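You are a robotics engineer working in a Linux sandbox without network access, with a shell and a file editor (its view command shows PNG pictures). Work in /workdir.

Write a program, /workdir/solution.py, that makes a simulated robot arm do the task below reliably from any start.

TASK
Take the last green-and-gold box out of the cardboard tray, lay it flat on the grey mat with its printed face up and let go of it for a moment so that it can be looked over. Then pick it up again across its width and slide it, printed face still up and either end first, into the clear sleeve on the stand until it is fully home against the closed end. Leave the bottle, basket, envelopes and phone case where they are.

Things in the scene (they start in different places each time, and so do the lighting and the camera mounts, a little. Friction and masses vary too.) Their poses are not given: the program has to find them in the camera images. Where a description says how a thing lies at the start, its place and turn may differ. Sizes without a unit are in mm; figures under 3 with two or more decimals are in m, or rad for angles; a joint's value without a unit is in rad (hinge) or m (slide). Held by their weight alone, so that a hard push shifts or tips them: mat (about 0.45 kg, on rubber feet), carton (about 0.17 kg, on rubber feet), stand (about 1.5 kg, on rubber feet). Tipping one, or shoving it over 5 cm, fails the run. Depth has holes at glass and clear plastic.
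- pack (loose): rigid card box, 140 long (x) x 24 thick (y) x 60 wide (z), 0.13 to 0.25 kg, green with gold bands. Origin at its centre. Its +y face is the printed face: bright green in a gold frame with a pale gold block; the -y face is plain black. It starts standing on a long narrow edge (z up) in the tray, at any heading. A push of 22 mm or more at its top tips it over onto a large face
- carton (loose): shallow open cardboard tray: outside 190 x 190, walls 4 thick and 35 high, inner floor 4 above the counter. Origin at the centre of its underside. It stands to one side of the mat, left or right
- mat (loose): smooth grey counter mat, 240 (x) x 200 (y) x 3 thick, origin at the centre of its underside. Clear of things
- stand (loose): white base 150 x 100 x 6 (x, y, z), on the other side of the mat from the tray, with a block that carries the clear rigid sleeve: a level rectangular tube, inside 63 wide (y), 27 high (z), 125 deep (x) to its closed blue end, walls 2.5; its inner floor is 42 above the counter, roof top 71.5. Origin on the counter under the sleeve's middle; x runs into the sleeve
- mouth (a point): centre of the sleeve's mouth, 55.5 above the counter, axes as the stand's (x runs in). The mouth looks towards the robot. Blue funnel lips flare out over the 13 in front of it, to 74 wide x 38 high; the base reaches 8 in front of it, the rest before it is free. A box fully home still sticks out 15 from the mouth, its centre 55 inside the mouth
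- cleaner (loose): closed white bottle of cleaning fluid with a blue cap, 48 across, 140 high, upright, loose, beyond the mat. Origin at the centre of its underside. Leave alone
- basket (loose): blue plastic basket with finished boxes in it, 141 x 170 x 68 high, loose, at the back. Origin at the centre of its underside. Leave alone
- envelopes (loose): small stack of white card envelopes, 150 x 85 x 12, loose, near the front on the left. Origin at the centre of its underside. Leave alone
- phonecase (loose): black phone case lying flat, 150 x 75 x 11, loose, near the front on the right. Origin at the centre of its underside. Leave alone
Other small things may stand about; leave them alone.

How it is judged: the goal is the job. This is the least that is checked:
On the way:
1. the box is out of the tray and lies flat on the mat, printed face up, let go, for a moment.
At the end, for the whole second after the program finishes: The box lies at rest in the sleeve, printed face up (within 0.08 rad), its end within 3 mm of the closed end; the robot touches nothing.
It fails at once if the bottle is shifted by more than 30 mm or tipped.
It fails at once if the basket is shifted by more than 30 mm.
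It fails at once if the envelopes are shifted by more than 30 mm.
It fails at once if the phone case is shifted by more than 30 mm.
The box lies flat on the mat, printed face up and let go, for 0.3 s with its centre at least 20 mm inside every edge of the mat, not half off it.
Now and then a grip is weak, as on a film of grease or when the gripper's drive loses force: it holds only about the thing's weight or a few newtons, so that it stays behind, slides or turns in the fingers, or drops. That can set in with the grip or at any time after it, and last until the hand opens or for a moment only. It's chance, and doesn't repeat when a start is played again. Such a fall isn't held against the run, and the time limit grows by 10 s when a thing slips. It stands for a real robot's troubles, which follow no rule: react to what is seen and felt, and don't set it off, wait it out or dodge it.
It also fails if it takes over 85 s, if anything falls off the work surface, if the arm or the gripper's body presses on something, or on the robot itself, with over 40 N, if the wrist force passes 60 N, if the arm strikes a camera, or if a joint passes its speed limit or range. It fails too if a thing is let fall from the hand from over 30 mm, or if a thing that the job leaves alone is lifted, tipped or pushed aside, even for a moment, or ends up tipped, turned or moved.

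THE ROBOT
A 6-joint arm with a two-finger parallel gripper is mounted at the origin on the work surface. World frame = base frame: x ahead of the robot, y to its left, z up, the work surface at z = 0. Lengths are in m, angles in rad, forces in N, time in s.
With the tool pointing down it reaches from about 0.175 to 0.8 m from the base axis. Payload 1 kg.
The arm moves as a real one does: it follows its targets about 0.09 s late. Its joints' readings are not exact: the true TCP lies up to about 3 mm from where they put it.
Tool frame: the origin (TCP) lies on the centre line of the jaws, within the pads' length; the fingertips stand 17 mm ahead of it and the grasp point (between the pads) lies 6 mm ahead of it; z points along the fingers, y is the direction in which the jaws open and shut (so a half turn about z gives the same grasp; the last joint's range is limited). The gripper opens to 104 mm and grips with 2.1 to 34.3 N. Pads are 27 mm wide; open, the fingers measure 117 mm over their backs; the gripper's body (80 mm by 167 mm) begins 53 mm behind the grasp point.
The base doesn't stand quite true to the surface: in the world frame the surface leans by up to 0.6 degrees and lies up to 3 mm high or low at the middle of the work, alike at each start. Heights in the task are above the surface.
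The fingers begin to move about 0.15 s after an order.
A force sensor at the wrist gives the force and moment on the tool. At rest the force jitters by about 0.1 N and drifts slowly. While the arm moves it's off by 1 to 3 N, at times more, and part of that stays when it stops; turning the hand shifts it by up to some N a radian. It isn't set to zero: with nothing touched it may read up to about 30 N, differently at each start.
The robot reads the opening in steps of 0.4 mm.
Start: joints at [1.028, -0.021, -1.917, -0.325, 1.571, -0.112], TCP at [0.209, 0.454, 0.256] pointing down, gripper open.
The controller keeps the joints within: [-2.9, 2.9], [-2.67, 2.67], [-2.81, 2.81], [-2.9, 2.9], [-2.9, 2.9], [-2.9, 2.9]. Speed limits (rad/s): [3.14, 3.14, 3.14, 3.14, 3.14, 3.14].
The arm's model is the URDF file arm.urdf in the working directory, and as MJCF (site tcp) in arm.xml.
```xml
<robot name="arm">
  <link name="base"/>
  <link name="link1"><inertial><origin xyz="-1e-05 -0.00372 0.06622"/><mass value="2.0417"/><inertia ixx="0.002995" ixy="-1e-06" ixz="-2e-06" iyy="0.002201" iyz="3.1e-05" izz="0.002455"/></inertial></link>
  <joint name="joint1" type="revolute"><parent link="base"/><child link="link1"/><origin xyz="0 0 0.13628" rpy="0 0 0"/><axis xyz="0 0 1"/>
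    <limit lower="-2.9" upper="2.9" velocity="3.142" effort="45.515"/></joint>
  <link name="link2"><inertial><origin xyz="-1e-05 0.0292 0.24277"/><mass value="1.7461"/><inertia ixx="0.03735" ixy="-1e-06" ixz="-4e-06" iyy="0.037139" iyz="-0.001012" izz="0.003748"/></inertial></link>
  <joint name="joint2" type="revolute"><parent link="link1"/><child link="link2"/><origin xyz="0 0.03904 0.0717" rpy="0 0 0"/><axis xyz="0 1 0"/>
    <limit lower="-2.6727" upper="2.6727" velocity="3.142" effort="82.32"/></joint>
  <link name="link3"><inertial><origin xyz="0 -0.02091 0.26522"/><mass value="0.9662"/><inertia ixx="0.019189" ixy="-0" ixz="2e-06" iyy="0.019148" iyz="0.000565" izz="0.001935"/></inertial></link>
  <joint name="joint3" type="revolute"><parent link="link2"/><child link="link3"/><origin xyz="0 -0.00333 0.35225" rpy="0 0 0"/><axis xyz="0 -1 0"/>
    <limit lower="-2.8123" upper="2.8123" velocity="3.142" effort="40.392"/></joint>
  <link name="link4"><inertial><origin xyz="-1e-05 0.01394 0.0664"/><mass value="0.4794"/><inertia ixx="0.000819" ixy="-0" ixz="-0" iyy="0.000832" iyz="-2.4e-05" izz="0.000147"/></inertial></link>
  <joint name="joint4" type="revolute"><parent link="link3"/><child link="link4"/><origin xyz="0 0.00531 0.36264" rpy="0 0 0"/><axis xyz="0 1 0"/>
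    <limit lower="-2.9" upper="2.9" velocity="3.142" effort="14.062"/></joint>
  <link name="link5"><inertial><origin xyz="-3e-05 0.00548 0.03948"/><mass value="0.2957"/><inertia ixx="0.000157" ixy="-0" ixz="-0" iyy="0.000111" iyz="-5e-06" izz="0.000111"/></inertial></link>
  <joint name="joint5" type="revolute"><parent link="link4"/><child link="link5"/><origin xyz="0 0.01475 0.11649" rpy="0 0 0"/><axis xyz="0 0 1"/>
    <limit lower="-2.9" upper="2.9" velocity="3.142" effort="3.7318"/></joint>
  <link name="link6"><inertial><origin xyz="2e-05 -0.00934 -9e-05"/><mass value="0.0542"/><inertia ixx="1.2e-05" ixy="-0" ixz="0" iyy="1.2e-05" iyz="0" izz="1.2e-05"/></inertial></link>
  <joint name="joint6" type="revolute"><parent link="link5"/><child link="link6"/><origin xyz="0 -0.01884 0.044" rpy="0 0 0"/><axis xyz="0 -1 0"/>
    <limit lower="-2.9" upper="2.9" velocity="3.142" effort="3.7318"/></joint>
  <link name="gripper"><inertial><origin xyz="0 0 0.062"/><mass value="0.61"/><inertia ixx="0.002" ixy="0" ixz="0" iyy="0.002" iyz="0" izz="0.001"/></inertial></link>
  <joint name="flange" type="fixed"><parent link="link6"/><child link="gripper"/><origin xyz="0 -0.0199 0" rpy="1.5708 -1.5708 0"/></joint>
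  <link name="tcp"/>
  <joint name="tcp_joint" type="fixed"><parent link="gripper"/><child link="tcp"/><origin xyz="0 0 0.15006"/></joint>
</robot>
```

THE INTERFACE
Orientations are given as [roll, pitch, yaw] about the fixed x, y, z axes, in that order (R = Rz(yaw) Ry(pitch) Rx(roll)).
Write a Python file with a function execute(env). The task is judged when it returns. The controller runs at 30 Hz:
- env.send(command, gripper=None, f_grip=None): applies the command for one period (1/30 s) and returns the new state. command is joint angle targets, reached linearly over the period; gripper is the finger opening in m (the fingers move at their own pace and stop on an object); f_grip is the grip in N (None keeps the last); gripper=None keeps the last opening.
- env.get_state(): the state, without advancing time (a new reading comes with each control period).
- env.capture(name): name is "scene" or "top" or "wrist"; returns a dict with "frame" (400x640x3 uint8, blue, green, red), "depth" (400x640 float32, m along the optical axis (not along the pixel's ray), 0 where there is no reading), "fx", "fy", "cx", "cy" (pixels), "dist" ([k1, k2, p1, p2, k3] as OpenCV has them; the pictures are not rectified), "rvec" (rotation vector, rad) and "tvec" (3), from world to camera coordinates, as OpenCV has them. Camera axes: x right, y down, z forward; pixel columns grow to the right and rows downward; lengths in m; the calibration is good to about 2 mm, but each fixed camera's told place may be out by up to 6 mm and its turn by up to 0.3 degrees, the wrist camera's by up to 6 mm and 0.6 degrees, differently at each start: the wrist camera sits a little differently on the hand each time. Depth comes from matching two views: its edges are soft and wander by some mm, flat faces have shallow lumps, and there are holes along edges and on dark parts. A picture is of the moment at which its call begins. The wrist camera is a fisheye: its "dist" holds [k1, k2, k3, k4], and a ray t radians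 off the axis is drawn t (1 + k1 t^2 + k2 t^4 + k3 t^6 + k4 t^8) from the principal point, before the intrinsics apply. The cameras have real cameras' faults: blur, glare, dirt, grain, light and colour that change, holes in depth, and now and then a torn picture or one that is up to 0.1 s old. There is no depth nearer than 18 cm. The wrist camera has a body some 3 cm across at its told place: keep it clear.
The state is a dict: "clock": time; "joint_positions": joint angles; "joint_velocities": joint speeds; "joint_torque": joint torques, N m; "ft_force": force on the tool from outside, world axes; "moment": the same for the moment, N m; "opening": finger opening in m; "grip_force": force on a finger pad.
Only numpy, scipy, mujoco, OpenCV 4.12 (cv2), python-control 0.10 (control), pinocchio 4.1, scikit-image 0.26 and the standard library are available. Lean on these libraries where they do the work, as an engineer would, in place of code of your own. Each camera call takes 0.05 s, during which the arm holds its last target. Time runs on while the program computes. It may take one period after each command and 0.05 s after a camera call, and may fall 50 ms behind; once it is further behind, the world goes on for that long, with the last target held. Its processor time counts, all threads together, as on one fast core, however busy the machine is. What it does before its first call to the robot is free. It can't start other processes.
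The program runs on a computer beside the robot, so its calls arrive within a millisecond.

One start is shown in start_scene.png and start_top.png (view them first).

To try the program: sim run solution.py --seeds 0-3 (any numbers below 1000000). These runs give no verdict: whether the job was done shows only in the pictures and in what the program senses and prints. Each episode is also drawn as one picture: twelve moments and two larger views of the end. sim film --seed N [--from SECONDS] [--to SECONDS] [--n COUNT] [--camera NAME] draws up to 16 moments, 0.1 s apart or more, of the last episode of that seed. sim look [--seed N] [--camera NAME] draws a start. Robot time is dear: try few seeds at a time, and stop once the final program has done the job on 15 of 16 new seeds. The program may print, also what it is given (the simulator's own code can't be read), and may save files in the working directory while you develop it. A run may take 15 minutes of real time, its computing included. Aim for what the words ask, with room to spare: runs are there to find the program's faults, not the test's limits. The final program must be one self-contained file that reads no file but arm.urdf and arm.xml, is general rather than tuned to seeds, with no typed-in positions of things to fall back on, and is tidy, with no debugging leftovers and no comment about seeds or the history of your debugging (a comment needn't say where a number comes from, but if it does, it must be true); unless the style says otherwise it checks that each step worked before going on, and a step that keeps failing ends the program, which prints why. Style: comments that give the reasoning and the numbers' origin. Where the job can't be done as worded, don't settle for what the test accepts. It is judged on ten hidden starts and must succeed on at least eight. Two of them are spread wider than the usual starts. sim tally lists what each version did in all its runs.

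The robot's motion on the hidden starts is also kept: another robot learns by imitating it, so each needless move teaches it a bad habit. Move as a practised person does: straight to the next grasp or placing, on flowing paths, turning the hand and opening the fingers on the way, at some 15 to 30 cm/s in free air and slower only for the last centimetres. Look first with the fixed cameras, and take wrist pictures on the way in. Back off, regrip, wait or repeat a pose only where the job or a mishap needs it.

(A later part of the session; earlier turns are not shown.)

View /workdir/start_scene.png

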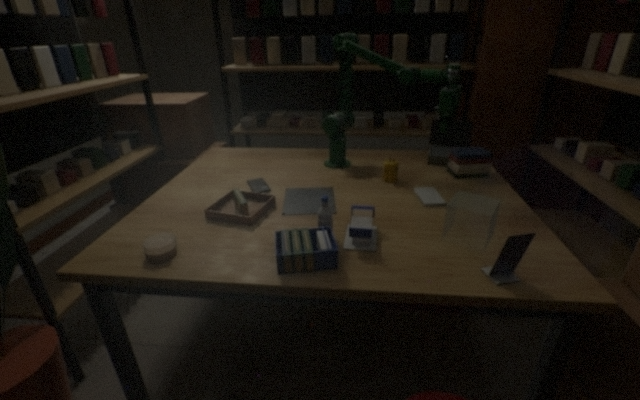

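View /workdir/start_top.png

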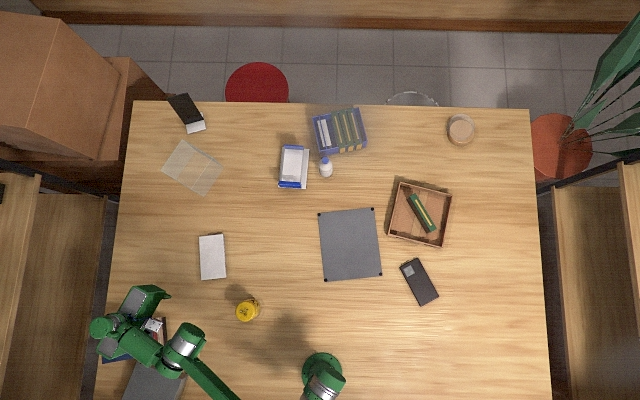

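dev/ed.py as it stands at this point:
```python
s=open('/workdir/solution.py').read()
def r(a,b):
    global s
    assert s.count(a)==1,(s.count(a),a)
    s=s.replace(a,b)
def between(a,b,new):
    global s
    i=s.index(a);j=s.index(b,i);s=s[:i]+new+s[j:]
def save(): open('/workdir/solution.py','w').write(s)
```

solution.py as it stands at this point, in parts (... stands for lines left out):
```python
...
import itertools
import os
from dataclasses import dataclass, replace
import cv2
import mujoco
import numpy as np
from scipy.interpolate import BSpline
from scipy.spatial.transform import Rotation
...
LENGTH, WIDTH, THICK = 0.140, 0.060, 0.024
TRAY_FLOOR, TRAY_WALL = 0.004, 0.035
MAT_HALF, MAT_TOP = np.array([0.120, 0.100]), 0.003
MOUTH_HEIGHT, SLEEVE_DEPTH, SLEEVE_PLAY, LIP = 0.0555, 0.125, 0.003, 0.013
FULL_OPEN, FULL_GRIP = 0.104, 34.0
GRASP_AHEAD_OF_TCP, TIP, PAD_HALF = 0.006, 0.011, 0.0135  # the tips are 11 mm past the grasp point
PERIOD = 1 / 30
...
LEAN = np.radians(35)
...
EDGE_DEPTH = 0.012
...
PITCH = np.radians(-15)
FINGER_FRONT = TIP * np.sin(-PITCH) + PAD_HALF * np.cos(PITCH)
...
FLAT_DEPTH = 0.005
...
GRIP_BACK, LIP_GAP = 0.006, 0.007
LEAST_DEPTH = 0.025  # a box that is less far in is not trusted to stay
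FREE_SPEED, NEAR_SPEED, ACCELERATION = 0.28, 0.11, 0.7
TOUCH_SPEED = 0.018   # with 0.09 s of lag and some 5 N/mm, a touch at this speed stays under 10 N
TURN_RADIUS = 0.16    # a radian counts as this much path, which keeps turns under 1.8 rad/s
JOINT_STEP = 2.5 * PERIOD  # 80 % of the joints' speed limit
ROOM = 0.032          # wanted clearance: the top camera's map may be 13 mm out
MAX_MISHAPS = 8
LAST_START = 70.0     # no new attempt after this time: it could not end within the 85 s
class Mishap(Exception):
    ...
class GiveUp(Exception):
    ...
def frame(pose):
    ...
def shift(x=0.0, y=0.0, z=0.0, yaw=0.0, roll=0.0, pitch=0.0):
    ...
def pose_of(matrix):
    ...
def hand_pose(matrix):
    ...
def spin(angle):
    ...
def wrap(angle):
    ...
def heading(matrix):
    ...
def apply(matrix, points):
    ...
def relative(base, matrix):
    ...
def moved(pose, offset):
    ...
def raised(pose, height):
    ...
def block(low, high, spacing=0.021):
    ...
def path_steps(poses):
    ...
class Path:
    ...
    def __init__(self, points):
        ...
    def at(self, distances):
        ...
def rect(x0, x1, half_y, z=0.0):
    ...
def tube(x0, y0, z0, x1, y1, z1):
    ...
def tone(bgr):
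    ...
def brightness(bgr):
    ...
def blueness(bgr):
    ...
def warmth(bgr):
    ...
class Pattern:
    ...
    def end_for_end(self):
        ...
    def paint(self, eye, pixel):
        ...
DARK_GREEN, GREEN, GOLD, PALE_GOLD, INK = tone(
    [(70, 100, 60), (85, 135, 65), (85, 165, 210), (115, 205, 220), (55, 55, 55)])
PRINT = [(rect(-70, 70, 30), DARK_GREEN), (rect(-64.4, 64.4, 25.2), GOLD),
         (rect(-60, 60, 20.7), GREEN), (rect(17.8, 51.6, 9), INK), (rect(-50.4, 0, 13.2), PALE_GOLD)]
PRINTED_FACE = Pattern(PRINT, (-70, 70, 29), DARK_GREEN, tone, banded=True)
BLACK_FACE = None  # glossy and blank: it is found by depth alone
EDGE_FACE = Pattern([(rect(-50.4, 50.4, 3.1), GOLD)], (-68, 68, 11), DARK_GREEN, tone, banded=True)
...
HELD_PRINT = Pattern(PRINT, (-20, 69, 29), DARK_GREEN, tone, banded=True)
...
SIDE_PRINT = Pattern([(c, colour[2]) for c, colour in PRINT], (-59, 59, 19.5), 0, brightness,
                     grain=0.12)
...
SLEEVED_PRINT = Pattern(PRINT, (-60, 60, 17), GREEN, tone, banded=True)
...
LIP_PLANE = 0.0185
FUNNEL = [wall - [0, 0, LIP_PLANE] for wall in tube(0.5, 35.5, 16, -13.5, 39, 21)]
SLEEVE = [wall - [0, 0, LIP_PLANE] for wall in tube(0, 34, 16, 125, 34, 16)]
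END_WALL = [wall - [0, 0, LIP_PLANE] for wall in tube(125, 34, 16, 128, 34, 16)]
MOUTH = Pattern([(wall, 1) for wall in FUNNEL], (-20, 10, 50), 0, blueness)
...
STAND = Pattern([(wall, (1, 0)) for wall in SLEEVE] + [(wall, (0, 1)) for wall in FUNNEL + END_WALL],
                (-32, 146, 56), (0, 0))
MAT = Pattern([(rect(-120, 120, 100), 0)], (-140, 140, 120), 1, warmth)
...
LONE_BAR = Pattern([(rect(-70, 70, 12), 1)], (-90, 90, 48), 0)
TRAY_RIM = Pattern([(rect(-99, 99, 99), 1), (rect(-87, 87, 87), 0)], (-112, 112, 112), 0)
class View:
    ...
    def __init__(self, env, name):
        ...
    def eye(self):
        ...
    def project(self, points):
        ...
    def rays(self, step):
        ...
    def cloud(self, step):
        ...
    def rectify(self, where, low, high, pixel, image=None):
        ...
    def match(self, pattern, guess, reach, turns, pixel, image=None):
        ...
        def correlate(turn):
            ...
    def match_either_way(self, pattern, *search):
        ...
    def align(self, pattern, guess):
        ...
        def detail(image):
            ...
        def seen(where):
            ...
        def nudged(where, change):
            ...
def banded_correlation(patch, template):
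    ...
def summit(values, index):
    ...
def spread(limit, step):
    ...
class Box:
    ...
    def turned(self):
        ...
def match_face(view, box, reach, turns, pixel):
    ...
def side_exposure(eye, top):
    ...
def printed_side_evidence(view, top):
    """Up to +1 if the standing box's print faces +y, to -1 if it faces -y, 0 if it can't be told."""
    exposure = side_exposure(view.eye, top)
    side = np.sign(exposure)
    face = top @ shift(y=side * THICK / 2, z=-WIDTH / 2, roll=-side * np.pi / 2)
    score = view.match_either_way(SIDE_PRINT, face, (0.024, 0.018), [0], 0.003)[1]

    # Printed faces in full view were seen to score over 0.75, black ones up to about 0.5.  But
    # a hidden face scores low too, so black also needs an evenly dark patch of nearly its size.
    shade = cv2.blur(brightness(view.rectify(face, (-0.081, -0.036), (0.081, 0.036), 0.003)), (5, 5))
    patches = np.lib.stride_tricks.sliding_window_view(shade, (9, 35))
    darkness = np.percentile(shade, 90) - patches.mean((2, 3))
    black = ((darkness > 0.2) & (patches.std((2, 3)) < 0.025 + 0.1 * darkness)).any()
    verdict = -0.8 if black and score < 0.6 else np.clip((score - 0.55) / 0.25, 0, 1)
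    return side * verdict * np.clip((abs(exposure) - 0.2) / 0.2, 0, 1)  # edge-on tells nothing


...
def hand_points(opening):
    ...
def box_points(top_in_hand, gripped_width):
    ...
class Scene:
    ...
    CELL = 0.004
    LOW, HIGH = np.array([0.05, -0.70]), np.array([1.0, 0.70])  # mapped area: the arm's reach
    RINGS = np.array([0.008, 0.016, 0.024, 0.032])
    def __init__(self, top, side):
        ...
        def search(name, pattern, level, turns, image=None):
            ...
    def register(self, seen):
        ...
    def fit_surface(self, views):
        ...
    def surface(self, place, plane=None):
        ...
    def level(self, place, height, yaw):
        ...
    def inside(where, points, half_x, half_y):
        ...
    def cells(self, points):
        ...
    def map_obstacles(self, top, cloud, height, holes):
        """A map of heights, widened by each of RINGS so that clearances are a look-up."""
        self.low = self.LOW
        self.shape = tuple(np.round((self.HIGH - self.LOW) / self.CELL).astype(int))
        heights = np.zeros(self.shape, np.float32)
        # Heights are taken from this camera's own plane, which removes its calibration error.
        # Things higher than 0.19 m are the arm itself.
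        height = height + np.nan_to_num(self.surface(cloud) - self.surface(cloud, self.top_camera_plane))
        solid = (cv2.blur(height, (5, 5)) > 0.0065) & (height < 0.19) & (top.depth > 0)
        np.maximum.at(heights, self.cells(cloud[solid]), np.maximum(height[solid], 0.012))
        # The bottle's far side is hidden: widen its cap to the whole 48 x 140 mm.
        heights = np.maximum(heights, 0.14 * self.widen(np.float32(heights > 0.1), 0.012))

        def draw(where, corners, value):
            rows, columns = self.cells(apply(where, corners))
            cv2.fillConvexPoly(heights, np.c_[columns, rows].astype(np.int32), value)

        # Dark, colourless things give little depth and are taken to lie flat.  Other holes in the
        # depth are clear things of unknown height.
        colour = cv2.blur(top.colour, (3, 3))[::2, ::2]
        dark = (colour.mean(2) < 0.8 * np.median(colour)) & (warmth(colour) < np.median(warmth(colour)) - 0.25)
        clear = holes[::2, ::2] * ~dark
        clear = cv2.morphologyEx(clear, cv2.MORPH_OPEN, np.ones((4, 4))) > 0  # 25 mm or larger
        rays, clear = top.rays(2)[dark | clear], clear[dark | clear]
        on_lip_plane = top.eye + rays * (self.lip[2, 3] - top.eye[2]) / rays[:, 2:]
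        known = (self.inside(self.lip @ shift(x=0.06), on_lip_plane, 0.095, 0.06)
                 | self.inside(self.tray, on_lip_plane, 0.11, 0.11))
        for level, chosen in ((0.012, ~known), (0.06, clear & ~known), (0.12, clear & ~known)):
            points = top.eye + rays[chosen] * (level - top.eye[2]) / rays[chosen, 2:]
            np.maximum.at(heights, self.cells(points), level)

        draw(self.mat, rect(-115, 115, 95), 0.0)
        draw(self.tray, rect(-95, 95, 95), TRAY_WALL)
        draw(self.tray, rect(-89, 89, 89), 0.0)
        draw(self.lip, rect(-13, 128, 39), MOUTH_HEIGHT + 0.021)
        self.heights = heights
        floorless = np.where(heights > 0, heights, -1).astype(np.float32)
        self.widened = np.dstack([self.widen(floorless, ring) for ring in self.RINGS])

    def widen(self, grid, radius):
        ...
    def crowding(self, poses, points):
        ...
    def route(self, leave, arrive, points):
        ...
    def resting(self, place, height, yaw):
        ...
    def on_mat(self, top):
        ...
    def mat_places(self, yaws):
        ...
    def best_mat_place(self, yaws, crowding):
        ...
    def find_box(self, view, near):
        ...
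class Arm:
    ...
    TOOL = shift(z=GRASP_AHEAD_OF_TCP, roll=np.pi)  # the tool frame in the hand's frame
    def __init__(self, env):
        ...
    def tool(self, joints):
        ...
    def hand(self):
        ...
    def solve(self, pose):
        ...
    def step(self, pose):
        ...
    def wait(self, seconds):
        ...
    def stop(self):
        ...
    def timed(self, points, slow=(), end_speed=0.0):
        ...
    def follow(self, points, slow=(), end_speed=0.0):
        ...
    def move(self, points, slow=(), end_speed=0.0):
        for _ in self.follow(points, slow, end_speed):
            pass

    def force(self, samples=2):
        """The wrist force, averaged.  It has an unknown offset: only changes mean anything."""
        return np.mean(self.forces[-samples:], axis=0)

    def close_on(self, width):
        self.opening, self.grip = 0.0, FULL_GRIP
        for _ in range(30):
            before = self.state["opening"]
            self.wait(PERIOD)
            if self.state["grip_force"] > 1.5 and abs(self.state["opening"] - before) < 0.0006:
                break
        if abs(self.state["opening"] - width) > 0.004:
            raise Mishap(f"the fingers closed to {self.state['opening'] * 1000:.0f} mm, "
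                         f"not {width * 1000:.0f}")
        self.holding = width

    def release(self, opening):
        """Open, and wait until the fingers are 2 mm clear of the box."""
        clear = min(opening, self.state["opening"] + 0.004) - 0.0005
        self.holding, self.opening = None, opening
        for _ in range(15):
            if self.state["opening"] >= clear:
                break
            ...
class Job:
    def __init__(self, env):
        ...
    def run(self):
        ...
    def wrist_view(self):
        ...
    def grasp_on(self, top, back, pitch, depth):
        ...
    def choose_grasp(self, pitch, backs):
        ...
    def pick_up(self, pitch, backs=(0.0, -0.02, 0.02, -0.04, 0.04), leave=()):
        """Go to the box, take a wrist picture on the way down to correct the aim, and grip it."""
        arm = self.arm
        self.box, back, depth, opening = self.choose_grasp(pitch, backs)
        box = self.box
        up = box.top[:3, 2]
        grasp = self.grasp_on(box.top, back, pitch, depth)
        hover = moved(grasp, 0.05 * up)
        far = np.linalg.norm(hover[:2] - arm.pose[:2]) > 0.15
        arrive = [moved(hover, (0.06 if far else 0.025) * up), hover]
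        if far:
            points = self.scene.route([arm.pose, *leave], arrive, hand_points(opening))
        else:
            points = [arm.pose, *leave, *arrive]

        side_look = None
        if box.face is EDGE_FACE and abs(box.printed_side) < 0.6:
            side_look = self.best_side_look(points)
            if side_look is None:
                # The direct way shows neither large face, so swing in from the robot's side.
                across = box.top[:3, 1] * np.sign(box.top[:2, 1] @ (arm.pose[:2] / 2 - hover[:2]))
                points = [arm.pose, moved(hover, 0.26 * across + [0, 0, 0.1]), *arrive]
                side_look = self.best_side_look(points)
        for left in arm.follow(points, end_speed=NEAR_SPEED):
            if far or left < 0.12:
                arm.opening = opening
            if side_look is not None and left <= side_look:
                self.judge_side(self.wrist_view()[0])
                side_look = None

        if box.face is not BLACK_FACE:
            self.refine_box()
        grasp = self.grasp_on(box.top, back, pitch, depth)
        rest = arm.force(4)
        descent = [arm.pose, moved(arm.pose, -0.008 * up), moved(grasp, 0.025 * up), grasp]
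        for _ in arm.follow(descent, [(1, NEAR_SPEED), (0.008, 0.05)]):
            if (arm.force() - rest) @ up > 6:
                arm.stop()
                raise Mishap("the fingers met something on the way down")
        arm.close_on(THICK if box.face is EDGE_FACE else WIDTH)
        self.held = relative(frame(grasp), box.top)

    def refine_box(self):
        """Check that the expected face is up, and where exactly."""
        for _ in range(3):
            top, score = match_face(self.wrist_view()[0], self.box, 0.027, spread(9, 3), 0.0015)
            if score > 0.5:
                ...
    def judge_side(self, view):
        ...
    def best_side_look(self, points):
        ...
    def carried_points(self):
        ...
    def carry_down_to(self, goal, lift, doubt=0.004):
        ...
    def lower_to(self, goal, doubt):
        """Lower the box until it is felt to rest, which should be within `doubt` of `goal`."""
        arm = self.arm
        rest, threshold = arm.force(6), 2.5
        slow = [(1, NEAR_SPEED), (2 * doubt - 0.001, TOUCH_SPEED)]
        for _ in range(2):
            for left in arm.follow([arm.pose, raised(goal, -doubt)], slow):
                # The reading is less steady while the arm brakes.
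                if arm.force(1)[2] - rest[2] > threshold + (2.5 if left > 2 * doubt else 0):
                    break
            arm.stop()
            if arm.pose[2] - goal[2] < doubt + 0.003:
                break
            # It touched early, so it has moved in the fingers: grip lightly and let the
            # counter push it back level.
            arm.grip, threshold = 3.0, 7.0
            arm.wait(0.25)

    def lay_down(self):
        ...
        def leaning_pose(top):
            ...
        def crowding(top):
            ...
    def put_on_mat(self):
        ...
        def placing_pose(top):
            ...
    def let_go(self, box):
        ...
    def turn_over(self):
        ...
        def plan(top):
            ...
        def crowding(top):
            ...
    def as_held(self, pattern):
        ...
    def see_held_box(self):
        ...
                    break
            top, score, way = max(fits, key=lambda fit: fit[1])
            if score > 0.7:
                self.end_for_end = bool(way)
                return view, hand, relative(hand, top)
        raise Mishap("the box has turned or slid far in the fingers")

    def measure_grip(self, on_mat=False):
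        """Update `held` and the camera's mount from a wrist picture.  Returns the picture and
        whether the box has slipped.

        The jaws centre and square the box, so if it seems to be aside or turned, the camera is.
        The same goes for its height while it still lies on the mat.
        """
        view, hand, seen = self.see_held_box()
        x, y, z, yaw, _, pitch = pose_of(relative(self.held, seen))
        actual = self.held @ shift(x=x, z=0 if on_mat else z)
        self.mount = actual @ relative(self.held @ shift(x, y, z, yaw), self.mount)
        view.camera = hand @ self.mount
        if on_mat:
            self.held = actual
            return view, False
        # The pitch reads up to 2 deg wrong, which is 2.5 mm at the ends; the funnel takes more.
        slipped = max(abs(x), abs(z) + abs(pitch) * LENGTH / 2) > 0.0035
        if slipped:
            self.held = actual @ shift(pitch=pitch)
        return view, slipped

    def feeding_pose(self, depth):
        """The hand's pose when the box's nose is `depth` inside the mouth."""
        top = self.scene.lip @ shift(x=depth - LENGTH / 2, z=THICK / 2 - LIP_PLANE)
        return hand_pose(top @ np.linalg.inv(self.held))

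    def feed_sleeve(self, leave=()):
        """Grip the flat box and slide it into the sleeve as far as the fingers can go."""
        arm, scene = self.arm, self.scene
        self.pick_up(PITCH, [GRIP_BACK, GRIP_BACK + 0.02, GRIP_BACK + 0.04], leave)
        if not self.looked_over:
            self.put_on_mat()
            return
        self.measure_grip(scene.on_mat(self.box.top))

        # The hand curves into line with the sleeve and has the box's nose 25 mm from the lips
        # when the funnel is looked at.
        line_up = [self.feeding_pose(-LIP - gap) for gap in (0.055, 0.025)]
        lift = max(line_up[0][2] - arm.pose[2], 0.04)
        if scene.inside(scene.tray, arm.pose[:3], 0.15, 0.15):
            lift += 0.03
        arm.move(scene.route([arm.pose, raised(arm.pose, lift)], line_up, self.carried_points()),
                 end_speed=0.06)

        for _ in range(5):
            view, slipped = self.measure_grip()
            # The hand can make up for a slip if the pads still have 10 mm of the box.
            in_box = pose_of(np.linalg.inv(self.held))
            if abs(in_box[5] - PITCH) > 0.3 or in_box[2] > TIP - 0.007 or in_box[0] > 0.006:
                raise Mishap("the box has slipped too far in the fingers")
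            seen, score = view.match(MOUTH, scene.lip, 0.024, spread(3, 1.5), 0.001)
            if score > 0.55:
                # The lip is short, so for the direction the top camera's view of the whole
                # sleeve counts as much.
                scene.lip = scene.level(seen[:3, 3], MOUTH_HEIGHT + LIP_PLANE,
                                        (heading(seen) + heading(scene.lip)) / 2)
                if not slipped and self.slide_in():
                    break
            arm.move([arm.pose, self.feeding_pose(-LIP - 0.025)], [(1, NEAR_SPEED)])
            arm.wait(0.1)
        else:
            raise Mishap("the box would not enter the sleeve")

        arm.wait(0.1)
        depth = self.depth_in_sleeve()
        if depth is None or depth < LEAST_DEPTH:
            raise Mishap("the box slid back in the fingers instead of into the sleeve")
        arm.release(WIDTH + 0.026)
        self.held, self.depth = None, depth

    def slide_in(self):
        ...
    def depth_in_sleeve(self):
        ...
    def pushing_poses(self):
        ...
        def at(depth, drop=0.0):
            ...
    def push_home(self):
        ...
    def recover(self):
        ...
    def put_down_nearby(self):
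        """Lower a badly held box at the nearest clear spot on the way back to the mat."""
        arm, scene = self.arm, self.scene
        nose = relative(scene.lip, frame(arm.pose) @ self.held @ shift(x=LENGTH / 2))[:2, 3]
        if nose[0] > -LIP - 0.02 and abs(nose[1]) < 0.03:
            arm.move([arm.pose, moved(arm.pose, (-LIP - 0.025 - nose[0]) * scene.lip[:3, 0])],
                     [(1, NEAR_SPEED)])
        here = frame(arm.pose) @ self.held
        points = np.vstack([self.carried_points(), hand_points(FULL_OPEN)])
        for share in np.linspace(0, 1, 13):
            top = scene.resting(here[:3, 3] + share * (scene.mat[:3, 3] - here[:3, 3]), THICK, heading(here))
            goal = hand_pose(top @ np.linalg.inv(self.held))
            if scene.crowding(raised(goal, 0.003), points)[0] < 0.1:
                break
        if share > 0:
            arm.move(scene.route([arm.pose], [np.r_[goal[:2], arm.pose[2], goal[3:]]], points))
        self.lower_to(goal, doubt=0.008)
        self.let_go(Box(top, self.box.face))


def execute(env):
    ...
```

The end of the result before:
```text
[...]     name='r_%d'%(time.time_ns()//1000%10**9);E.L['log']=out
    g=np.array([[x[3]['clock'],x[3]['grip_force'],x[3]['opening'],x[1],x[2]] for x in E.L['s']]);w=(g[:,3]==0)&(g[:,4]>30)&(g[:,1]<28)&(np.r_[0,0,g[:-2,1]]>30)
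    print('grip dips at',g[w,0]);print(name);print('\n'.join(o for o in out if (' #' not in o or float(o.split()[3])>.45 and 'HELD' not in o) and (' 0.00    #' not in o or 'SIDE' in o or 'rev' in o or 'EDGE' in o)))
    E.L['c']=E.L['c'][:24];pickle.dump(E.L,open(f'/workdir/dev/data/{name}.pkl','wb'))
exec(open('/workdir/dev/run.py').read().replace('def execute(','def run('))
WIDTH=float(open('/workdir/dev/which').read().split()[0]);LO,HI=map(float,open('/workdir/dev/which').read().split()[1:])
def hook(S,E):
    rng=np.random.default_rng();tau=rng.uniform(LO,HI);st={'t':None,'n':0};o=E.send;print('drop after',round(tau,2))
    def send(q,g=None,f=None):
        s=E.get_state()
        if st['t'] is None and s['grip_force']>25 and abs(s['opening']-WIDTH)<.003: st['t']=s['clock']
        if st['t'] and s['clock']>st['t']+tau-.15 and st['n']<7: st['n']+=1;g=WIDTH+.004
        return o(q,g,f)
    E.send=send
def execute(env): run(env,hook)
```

```bash
cd /workdir; cat dev/off10.py; ls -t dev/data | head -20; ls dev/data | wc -l
```

View /workdir/pics/part_3_1.png

```text
exec(open('dev/off5.py').read().split('for f in')[0])
seen=[];ims=[]
for f in sorted(glob.glob('dev/data/r_*')):
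    C=pickle.load(open(f,'rb'))['c'];V=[S.View(E({n:c}),n) for t,n,c,s in C[:2]];sc=S.Scene(*V);top=sc.box.top
    if any(np.linalg.norm(top[:2,3]-p)<.002 for p in seen):continue
    seen.append(top[:2,3]);v=V[1];e=S.side_exposure(v.eye,top);side=np.sign(e)
    F=top@S.shift(y=side*.012,z=-.03,roll=-side*np.pi/2)
    score=v.match_either_way(S.SIDE_PRINT,F,(.024,.018),[0],.003)[1];o=''
    for b,sh in ((3,(11,37)),(5,(9,35))):
        g=cv2.blur(S.brightness(v.rectify(F,(-.081,-.036),(.081,.036),.003)),(b,b));w=np.lib.stride_tricks.sliding_window_view(g,sh);sd=w.std((2,3));m=w.mean((2,3))-np.percentile(g,90);i=np.unravel_index((sd+.2*m).argmin(),sd.shape);o+=f' sd {sd[i]:.3f} dark {m[i]:.2f} |'
    print(len(seen)-1,f[-13:],f'e {e:5.2f} ncc {score:.2f}',o,f'{S.printed_side_evidence(v,top)*side:.2f}')
    im=v.rectify(F,(-.096,-.06),(.096,.06),.0007)[:170,:270];im=cv2.convertScaleAbs(im,alpha=90/im.mean());cv2.putText(im,str(len(seen)-1),(3,18),0,.6,(255,255,255));ims.append(im)
while len(ims)%6:ims.append(0*ims[0])
cv2.imwrite('pics/a.png',np.vstack([np.hstack(ims[i:i+6]) for i in range(0,len(ims),6)]))
r_461039143.pkl
r_456716953.pkl
r_437892446.pkl
r_435838402.pkl
r_418594027.pkl
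r_417831187.pkl
r_323309809.pkl
r_320080232.pkl
r_299134607.pkl
r_296087800.pkl
r_293751003.pkl
r_291703239.pkl
r_214802350.pkl
r_204879957.pkl
r_204508180.pkl
r_123873139.pkl
r_112614376.pkl
r_112375351.pkl
r_100501520.pkl
r_90539643.pkl
47
```

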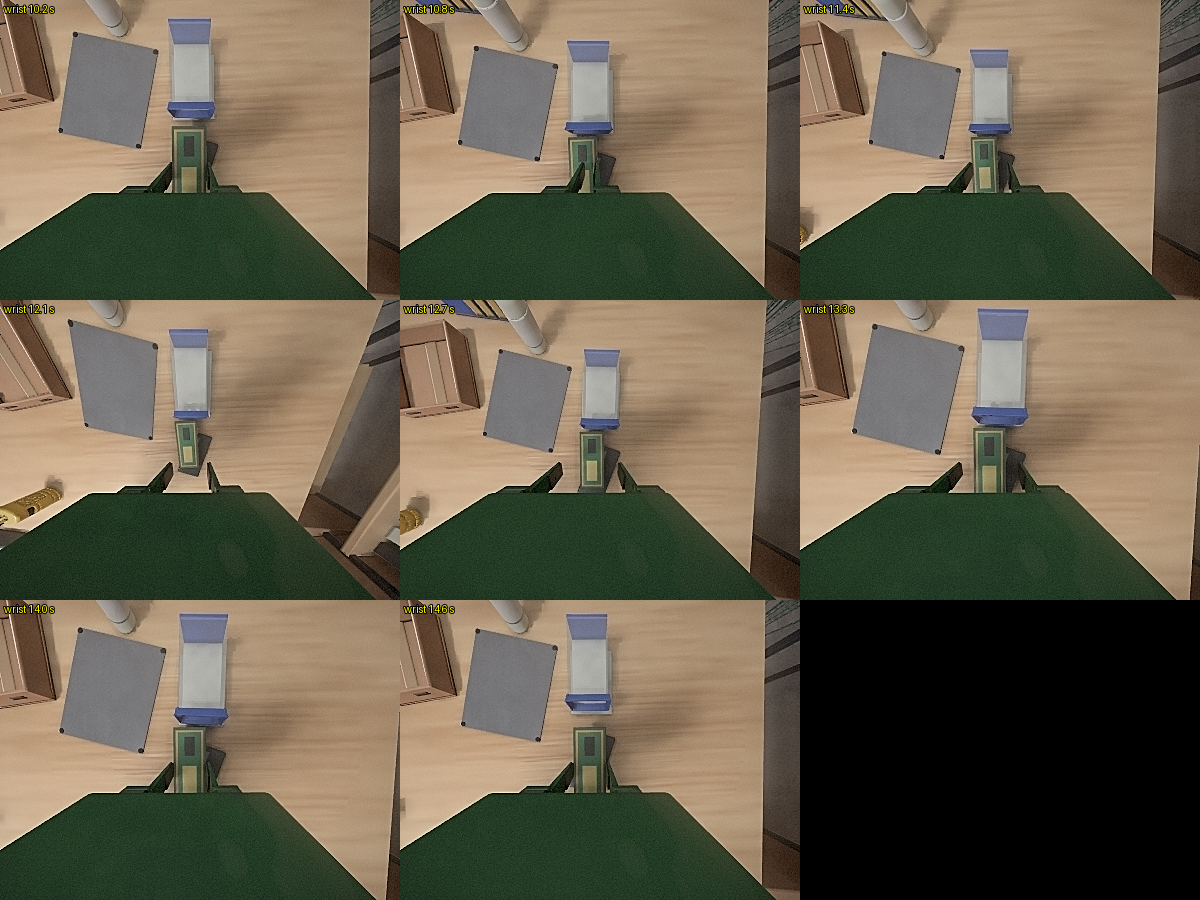

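```bash
cd /workdir; cat dev/off5.py | head -12; cat > dev/off11.py <<'E'
exec(open('dev/off5.py').read().split('for f in')[0])
seen=[];ims=[]
for f in sorted(glob.glob('dev/data/r_*')):
    C=pickle.load(open(f,'rb'))['c'];V=[S.View(E({n:c}),n) for t,n,c,s in C[:5]];sc=S.Scene(*V[:2]);top0=sc.box.top
    if any(np.linalg.norm(top0[:2,3]-p)<.002 for p in seen):continue
    seen.append(top0[:2,3])
    for k,v in enumerate(V):
        top=top0
        if v.fisheye:
            top,s0=S.match_face(v,sc.box,.03,S.spread(4,4),.003)
            if s0<.5:continue
        e=S.side_exposure(v.eye,top);side=np.sign(e)
        if abs(e)<.25:continue
        F=top@S.shift(y=side*.012,z=-.03,roll=-side*np.pi/2)
        fr,score=v.match_either_way(S.SIDE_PRINT,F,(.024,.018),[0],.003);d=S.relative(F,fr)[:2,3]*1e3
        s2=v.match_either_way(S.SIDE_PRINT,F,(.006,.009),[0],.003)[1]
        print(len(ims),len(seen)-1,C[k][1],f'e {e:5.2f} ncc {score:.2f} near {s2:.2f} d {d.round()} ev {S.printed_side_evidence(v,top)*side:.2f}')
        im=v.rectify(F,(-.096,-.06),(.096,.06),.001)[:120,:190];im=cv2.convertScaleAbs(im,alpha=90/im.mean());cv2.putText(im,f'{len(ims)} {C[k][1][0]} {score:.2f}',(3,14),0,.5,(255,255,255));ims.append(im)
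while len(ims)%8:ims.append(0*ims[0])
cv2.imwrite('pics/a.png',np.vstack([np.hstack(ims[i:i+8]) for i in range(0,len(ims),8)]))
E
python3 dev/off11.py
```

View /workdir/pics/a.png

```text
import pickle,glob,sys,time,numpy as np,cv2
sys.path.insert(0,'.');import solution as S
np.set_printoptions(precision=1,suppress=True,linewidth=200,floatmode='fixed')
class E:
    def __init__(s,d=None):s.d=d
    def capture(s,n):return s.d[n]
    def get_state(s):return {'joint_positions':np.array([1.03,-.02,-1.9,-.32,1.57,-.11]),'ft_force':np.zeros(3)}
A=S.Arm(E())
for f in sys.argv[1:]:
    C=pickle.load(open(f,'rb'))['c'];print(f)
    held=S.relative(S.shift(x=-.04,z=-.005,pitch=S.PITCH),np.eye(4))
    for i,(t,n,c,s) in enumerate(C):
0 0 scene e  0.83 ncc 0.15 near 0.11 d [10.0  1.0] ev -0.80
1 0 wrist e -0.50 ncc 0.89 near 0.90 d [ 1.0 -3.0] ev 1.00
2 1 wrist e  0.69 ncc 0.51 near 0.48 d [10.0  6.0] ev -0.80
3 1 wrist e  0.41 ncc 0.51 near 0.49 d [ 9.0 -0.0] ev -0.80
4 2 top e -0.33 ncc 0.11 near 0.08 d [-24.0   5.0] ev -0.50
5 2 scene e  0.34 ncc 0.78 near 0.77 d [  9.0 -10.0] ev 0.63
6 3 top e -0.27 ncc 0.88 near 0.87 d [-1.0 -0.0] ev 0.36
7 3 scene e  0.79 ncc 0.31 near 0.20 d [24.0 18.0] ev -0.80
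8 3 wrist e -0.45 ncc 0.88 near 0.88 d [ 2.0 -5.0] ev 1.00
9 3 wrist e -0.37 ncc 0.76 near 0.76 d [ 8.0 -6.0] ev 0.72
10 4 scene e -0.41 ncc 0.77 near 0.76 d [-4.0 -0.0] ev 0.87
11 4 wrist e  0.69 ncc 0.18 near 0.20 d [-9.0 -1.0] ev -0.80
12 5 scene e  0.81 ncc 0.23 near 0.11 d [24.0  9.0] ev -0.80
13 5 wrist e  0.27 ncc 0.37 near 0.38 d [-3.0 -3.0] ev -0.29
14 6 wrist e  0.72 ncc 0.16 near 0.10 d [24.0  0.0] ev -0.80
15 7 top e -0.26 ncc 0.89 near 0.89 d [-1.0 -1.0] ev 0.29
16 7 scene e  0.75 ncc 0.16 near 0.17 d [ 7.0 -2.0] ev -0.80
17 7 wrist e -0.27 ncc 0.91 near 0.89 d [ 5.0 -6.0] ev 0.37
18 8 top e -0.32 ncc 0.42 near 0.42 d [9.0 1.0] ev -0.47
19 8 scene e  0.81 ncc 0.88 near 0.88 d [-5.0 -3.0] ev 1.00
20 9 scene e  0.68 ncc 0.38 near 0.31 d [ 14.0 -12.0] ev -0.80
21 9 wrist e  0.34 ncc 0.33 near 0.32 d [ 9.0 -1.0] ev -0.57
22 10 top e -0.28 ncc 0.83 near 0.83 d [-1.0 -1.0] ev 0.40
23 10 scene e  0.60 ncc 0.21 near 0.17 d [-24.0 -18.0] ev -0.80
24 11 scene e -0.73 ncc 0.09 near 0.12 d [-3.0 -3.0] ev -0.80
25 11 wrist e  0.38 ncc 0.82 near 0.85 d [-0.0  3.0] ev 0.91
26 12 scene e  0.77 ncc 0.15 near 0.12 d [9.0 5.0] ev -0.80
27 13 top e -0.26 ncc 0.13 near 0.11 d [-24.0   5.0] ev -0.22
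28 13 scene e  0.70 ncc 0.80 near 0.74 d [11.0  6.0] ev 0.99
29 14 top e -0.25 ncc 0.79 near 0.81 d [-0.0 -3.0] ev 0.25
30 14 scene e  0.76 ncc 0.28 near 0.19 d [24.0 18.0] ev -0.80
31 14 wrist e -0.28 ncc 0.70 near 0.66 d [ 4.0 -6.0] ev 0.24
32 15 scene e  0.45 ncc 0.67 near 0.56 d [-24.0   3.0] ev 0.48
33 15 wrist e  0.53 ncc 0.54 near 0.53 d [-16.0  -0.0] ev 0.00
34 16 scene e  0.43 ncc 0.20 near 0.08 d [-24.0  -6.0] ev -0.80
35 17 scene e  0.71 ncc 0.82 near 0.83 d [ 2.0 -4.0] ev 1.00
36 18 scene e -0.66 ncc 0.28 near 0.29 d [2.0 2.0] ev -0.80
37 18 scene e -0.66 ncc 0.18 near 0.13 d [ 24.0 -18.0] ev -0.80
38 19 scene e  0.48 ncc 0.20 near 0.14 d [-24.0 -18.0] ev -0.80
39 20 scene e -0.90 ncc 0.10 near 0.10 d [-5.0 -5.0] ev -0.80
40 21 scene e -0.83 ncc 0.90 near 0.91 d [ 3.0 -4.0] ev 1.00
41 22 scene e -0.43 ncc 0.83 near 0.84 d [-3.0  8.0] ev 1.00
42 22 wrist e  0.75 ncc 0.15 near 0.12 d [-14.0   6.0] ev 0.00
43 23 scene e -0.54 ncc 0.84 near 0.84 d [-3.0 -5.0] ev 1.00
44 24 wrist e  0.68 ncc 0.93 near 0.92 d [1.0 1.0] ev 1.00
45 25 scene e -0.46 ncc 0.21 near 0.22 d [-14.0 -12.0] ev -0.80
46 25 wrist e  0.41 ncc 0.86 near 0.84 d [-2.0  0.0] ev 1.00
47 26 scene e -0.27 ncc 0.16 near 0.13 d [-3.0 12.0] ev -0.26
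48 26 wrist e  0.53 ncc 0.90 near 0.91 d [0.0 2.0] ev 1.00
49 26 wrist e  0.45 ncc 0.83 near 0.85 d [-0.0  2.0] ev 1.00
50 27 scene e -0.90 ncc 0.14 near 0.12 d [ 8.0 -0.0] ev -0.80
51 28 scene e -0.91 ncc 0.77 near 0.72 d [11.0 -2.0] ev 0.86
52 28 wrist e  0.60 ncc 0.47 near 0.44 d [10.0  6.0] ev -0.80
```

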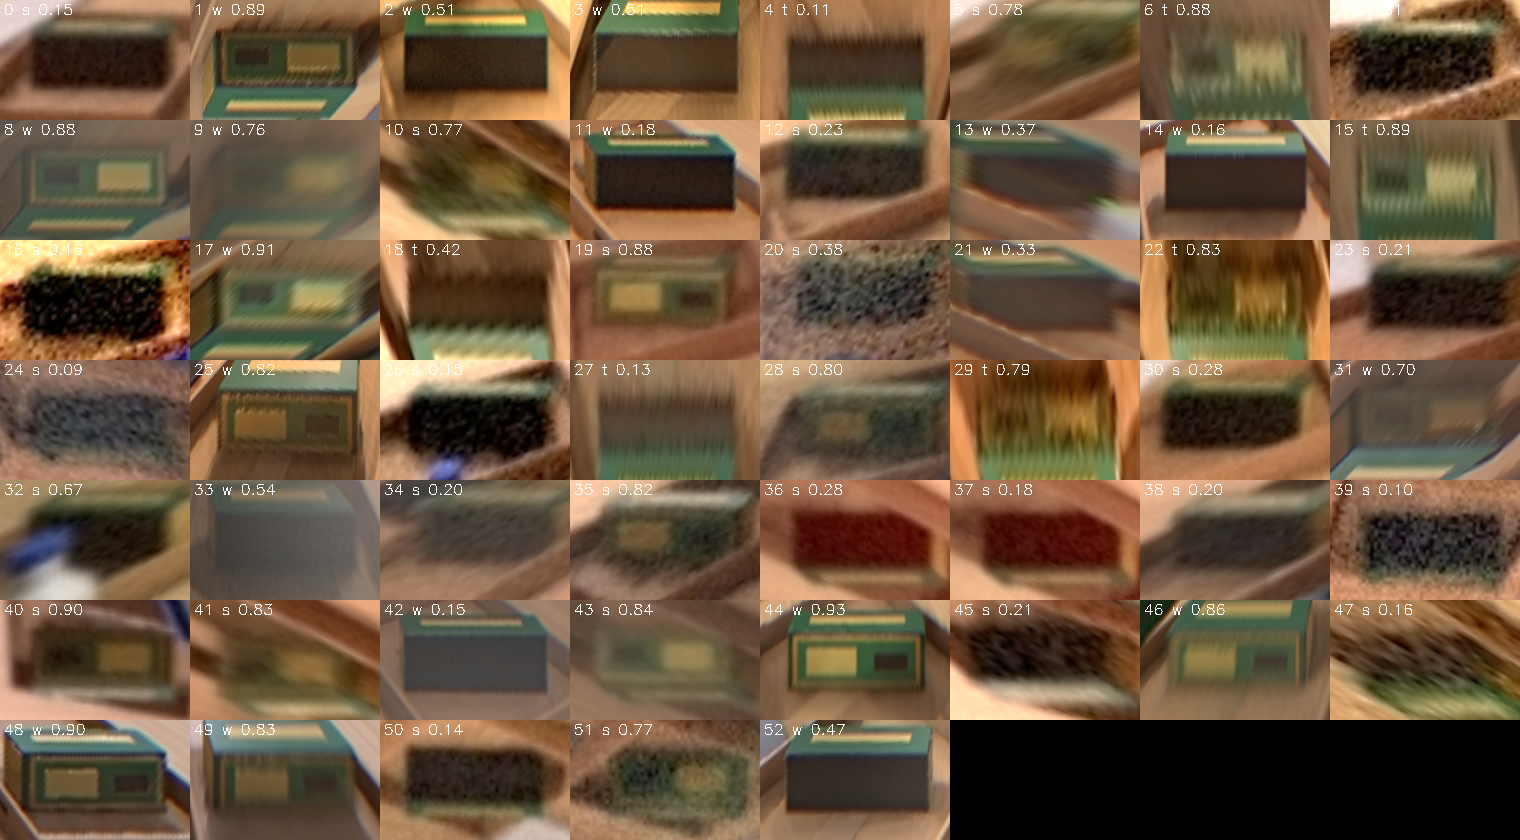

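```bash
cd /workdir; cat > /tmp/e.py <<'E'
import sys;sys.path.insert(0,'dev')
from ed import *
r("face, (0.024, 0.018), [0], 0.003)[1]","face, (0.018, 0.015), [0], 0.003)[1]")
between("    # Printed faces in full view were","    shade = cv2",
"""    # Printed faces were seen to score 0.7 or more, black ones up to 0.55.  But a hidden face
    # scores low too, so black also needs an evenly dark patch of nearly its size.  Only the wrist
    # camera, which looks from close by, is half believed without: glare can turn the face grey.
""")
r("""    verdict = -0.8 if black and score < 0.6 else np.clip((score - 0.55) / 0.25, 0, 1)
""","""    if score > 0.6:
        verdict = np.clip((score - 0.65) / 0.15, 0, 1)
    else:
        verdict = -0.8 if black else -0.4 if view.fisheye else 0.0
""")
between("    def close_on(self, width):","        if abs(self.state[\"opening\"] - width) > 0.004:",
'''    def close_on(self, width):
        """Close until the fingers have moved and come to rest on something."""
        self.opening, self.grip = 0.0, FULL_GRIP
        start, rest = self.state["opening"], self.force()
        for _ in range(36):
            before = self.state["opening"]
            # A fingertip that scrapes the counter or catches the mat's edge is lifted off it.
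            scraping = before > width + 0.004 and self.force(1)[2] - rest[2] > 3
            self.step(raised(self.pose, 0.0007 * scraping))
            now = self.state["opening"]
            if self.state["grip_force"] > 1.5 and now < start - 0.002 and abs(now - before) < 0.0006:
                if not scraping:
                    break
''')
r("""                arm.stop()
                raise Mishap("the fingers met something on the way down")
        arm.close_on(THICK if box.face is EDGE_FACE else WIDTH)
        self.held = relative(frame(grasp), box.top)
""","""                arm.stop()
                if (arm.pose - grasp)[:3] @ up > 0.006:
                    raise Mishap("the fingers met something on the way down")
                # So near the goal it is what the box lies on, and the pads are deep enough.
                arm.step(moved(arm.pose, 0.002 * up))
                arm.wait(0.1)
                break
        arm.close_on(THICK if box.face is EDGE_FACE else WIDTH)
        self.held = relative(frame(arm.pose), box.top)
""")
between("    def measure_grip(self, on_mat=False):","    def feeding_pose",
'''    def measure_grip(self, just_gripped=False):
        """Update `held` and the camera's mount from a wrist picture.  Returns the picture and
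        whether the box has slipped.

        The jaws centre and square the box, so if it seems to be aside or turned, the camera is.
        The same goes for its height while it still lies on the mat.
        """
        view, hand, seen = self.see_held_box()
        x, y, z, yaw, _, pitch = pose_of(relative(self.held, seen))
        on_mat = just_gripped and self.scene.on_mat(self.box.top)
        actual = self.held @ shift(x=x, z=0 if on_mat else z)
        self.mount = actual @ relative(self.held @ shift(x, y, z, yaw), self.mount)
        view.camera = hand @ self.mount
        if just_gripped:
            self.held = actual
            return view, False
        # The pitch reads up to 3 deg wrong, which is 3.7 mm at the ends; the funnel takes 7.
        slipped = max(abs(x), abs(z) + abs(pitch) * LENGTH / 2) > 0.0045
        if slipped:
            self.held = actual @ shift(pitch=pitch)
        return view, slipped

''')
r("self.measure_grip(scene.on_mat(self.box.top))","self.measure_grip(just_gripped=True)")
r("""        arm.move(scene.route([arm.pose, raised(arm.pose, lift)], line_up, self.carried_points()),
                 end_speed=0.06)
""","""        start = [arm.pose]
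        if self.clearing_move().any():  # it fell right in front of the sleeve, under the lips
            start.append(raised(moved(arm.pose, self.clearing_move()), 0.005))
        arm.move(scene.route([*start, raised(start[-1], lift)], line_up, self.carried_points()),
                 end_speed=0.06)
""")
r('''    def feed_sleeve(self, leave=()):''','''    def clearing_move(self):
        """The way back that takes the held box 25 mm clear of the funnel, if it is in or by it."""
        lip = self.scene.lip
        x, y, _ = apply(relative(lip, frame(self.arm.pose)), box_points(self.held, self.arm.holding)).T
        nose = x[(np.abs(y) < 0.05) & (x < SLEEVE_DEPTH)].max(initial=-1)
        return (-LIP - 0.025 - nose) * lip[:3, 0] * (nose > -LIP - 0.015 and x.min() < -LIP - 0.04)

    def feed_sleeve(self, leave=()):''')
between("        nose = relative(scene.lip, frame(arm.pose) @ self.held @","        here = frame(arm.pose) @ self.held",
"""        if self.clearing_move().any():
            arm.move([arm.pose, moved(arm.pose, self.clearing_move())], [(1, NEAR_SPEED)])
""")
r("        self.heights = heights\n","")
save()
E
grep -n "\.heights" solution.py dev/*.py | head; python3 /tmp/e.py; python3 dev/off11.py | awk '{print $1,$3,$(NF)}' | tr '\n' ';'
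```

```text
solution.py:583:        self.heights = heights
dev/off.py:18:    im=cv2.applyColorMap(np.uint8(np.clip(sc.heights/.14,0,1)*255),cv2.COLORMAP_TURBO)
dev/v_offcentre.py:516:        self.heights = heights
0 scene -0.80;1 wrist 1.00;2 wrist -0.80;3 wrist -0.80;4 top -0.50;5 scene 0.63;6 top 0.36;7 scene -0.80;8 wrist 1.00;9 wrist 0.61;10 scene 0.73;11 wrist -0.80;12 scene -0.80;13 wrist -0.29;14 wrist -0.80;15 top 0.29;16 scene -0.80;17 wrist 0.37;18 top -0.47;19 scene 1.00;20 scene -0.80;21 wrist -0.57;22 top 0.40;23 scene -0.80;24 scene -0.80;25 wrist 0.91;26 scene -0.80;27 top -0.22;28 scene 0.92;29 top 0.26;30 scene -0.80;31 wrist 0.04;32 scene 0.01;33 wrist -0.40;34 scene -0.80;35 scene 1.00;36 scene -0.80;37 scene -0.80;38 scene -0.80;39 scene -0.80;40 scene 1.00;41 scene 1.00;42 wrist -0.40;43 scene 1.00;44 wrist 1.00;45 scene -0.80;46 wrist 1.00;47 scene -0.26;48 wrist 1.00;49 wrist 1.00;50 scene -0.80;51 scene 0.84;52 wrist -0.80;
```

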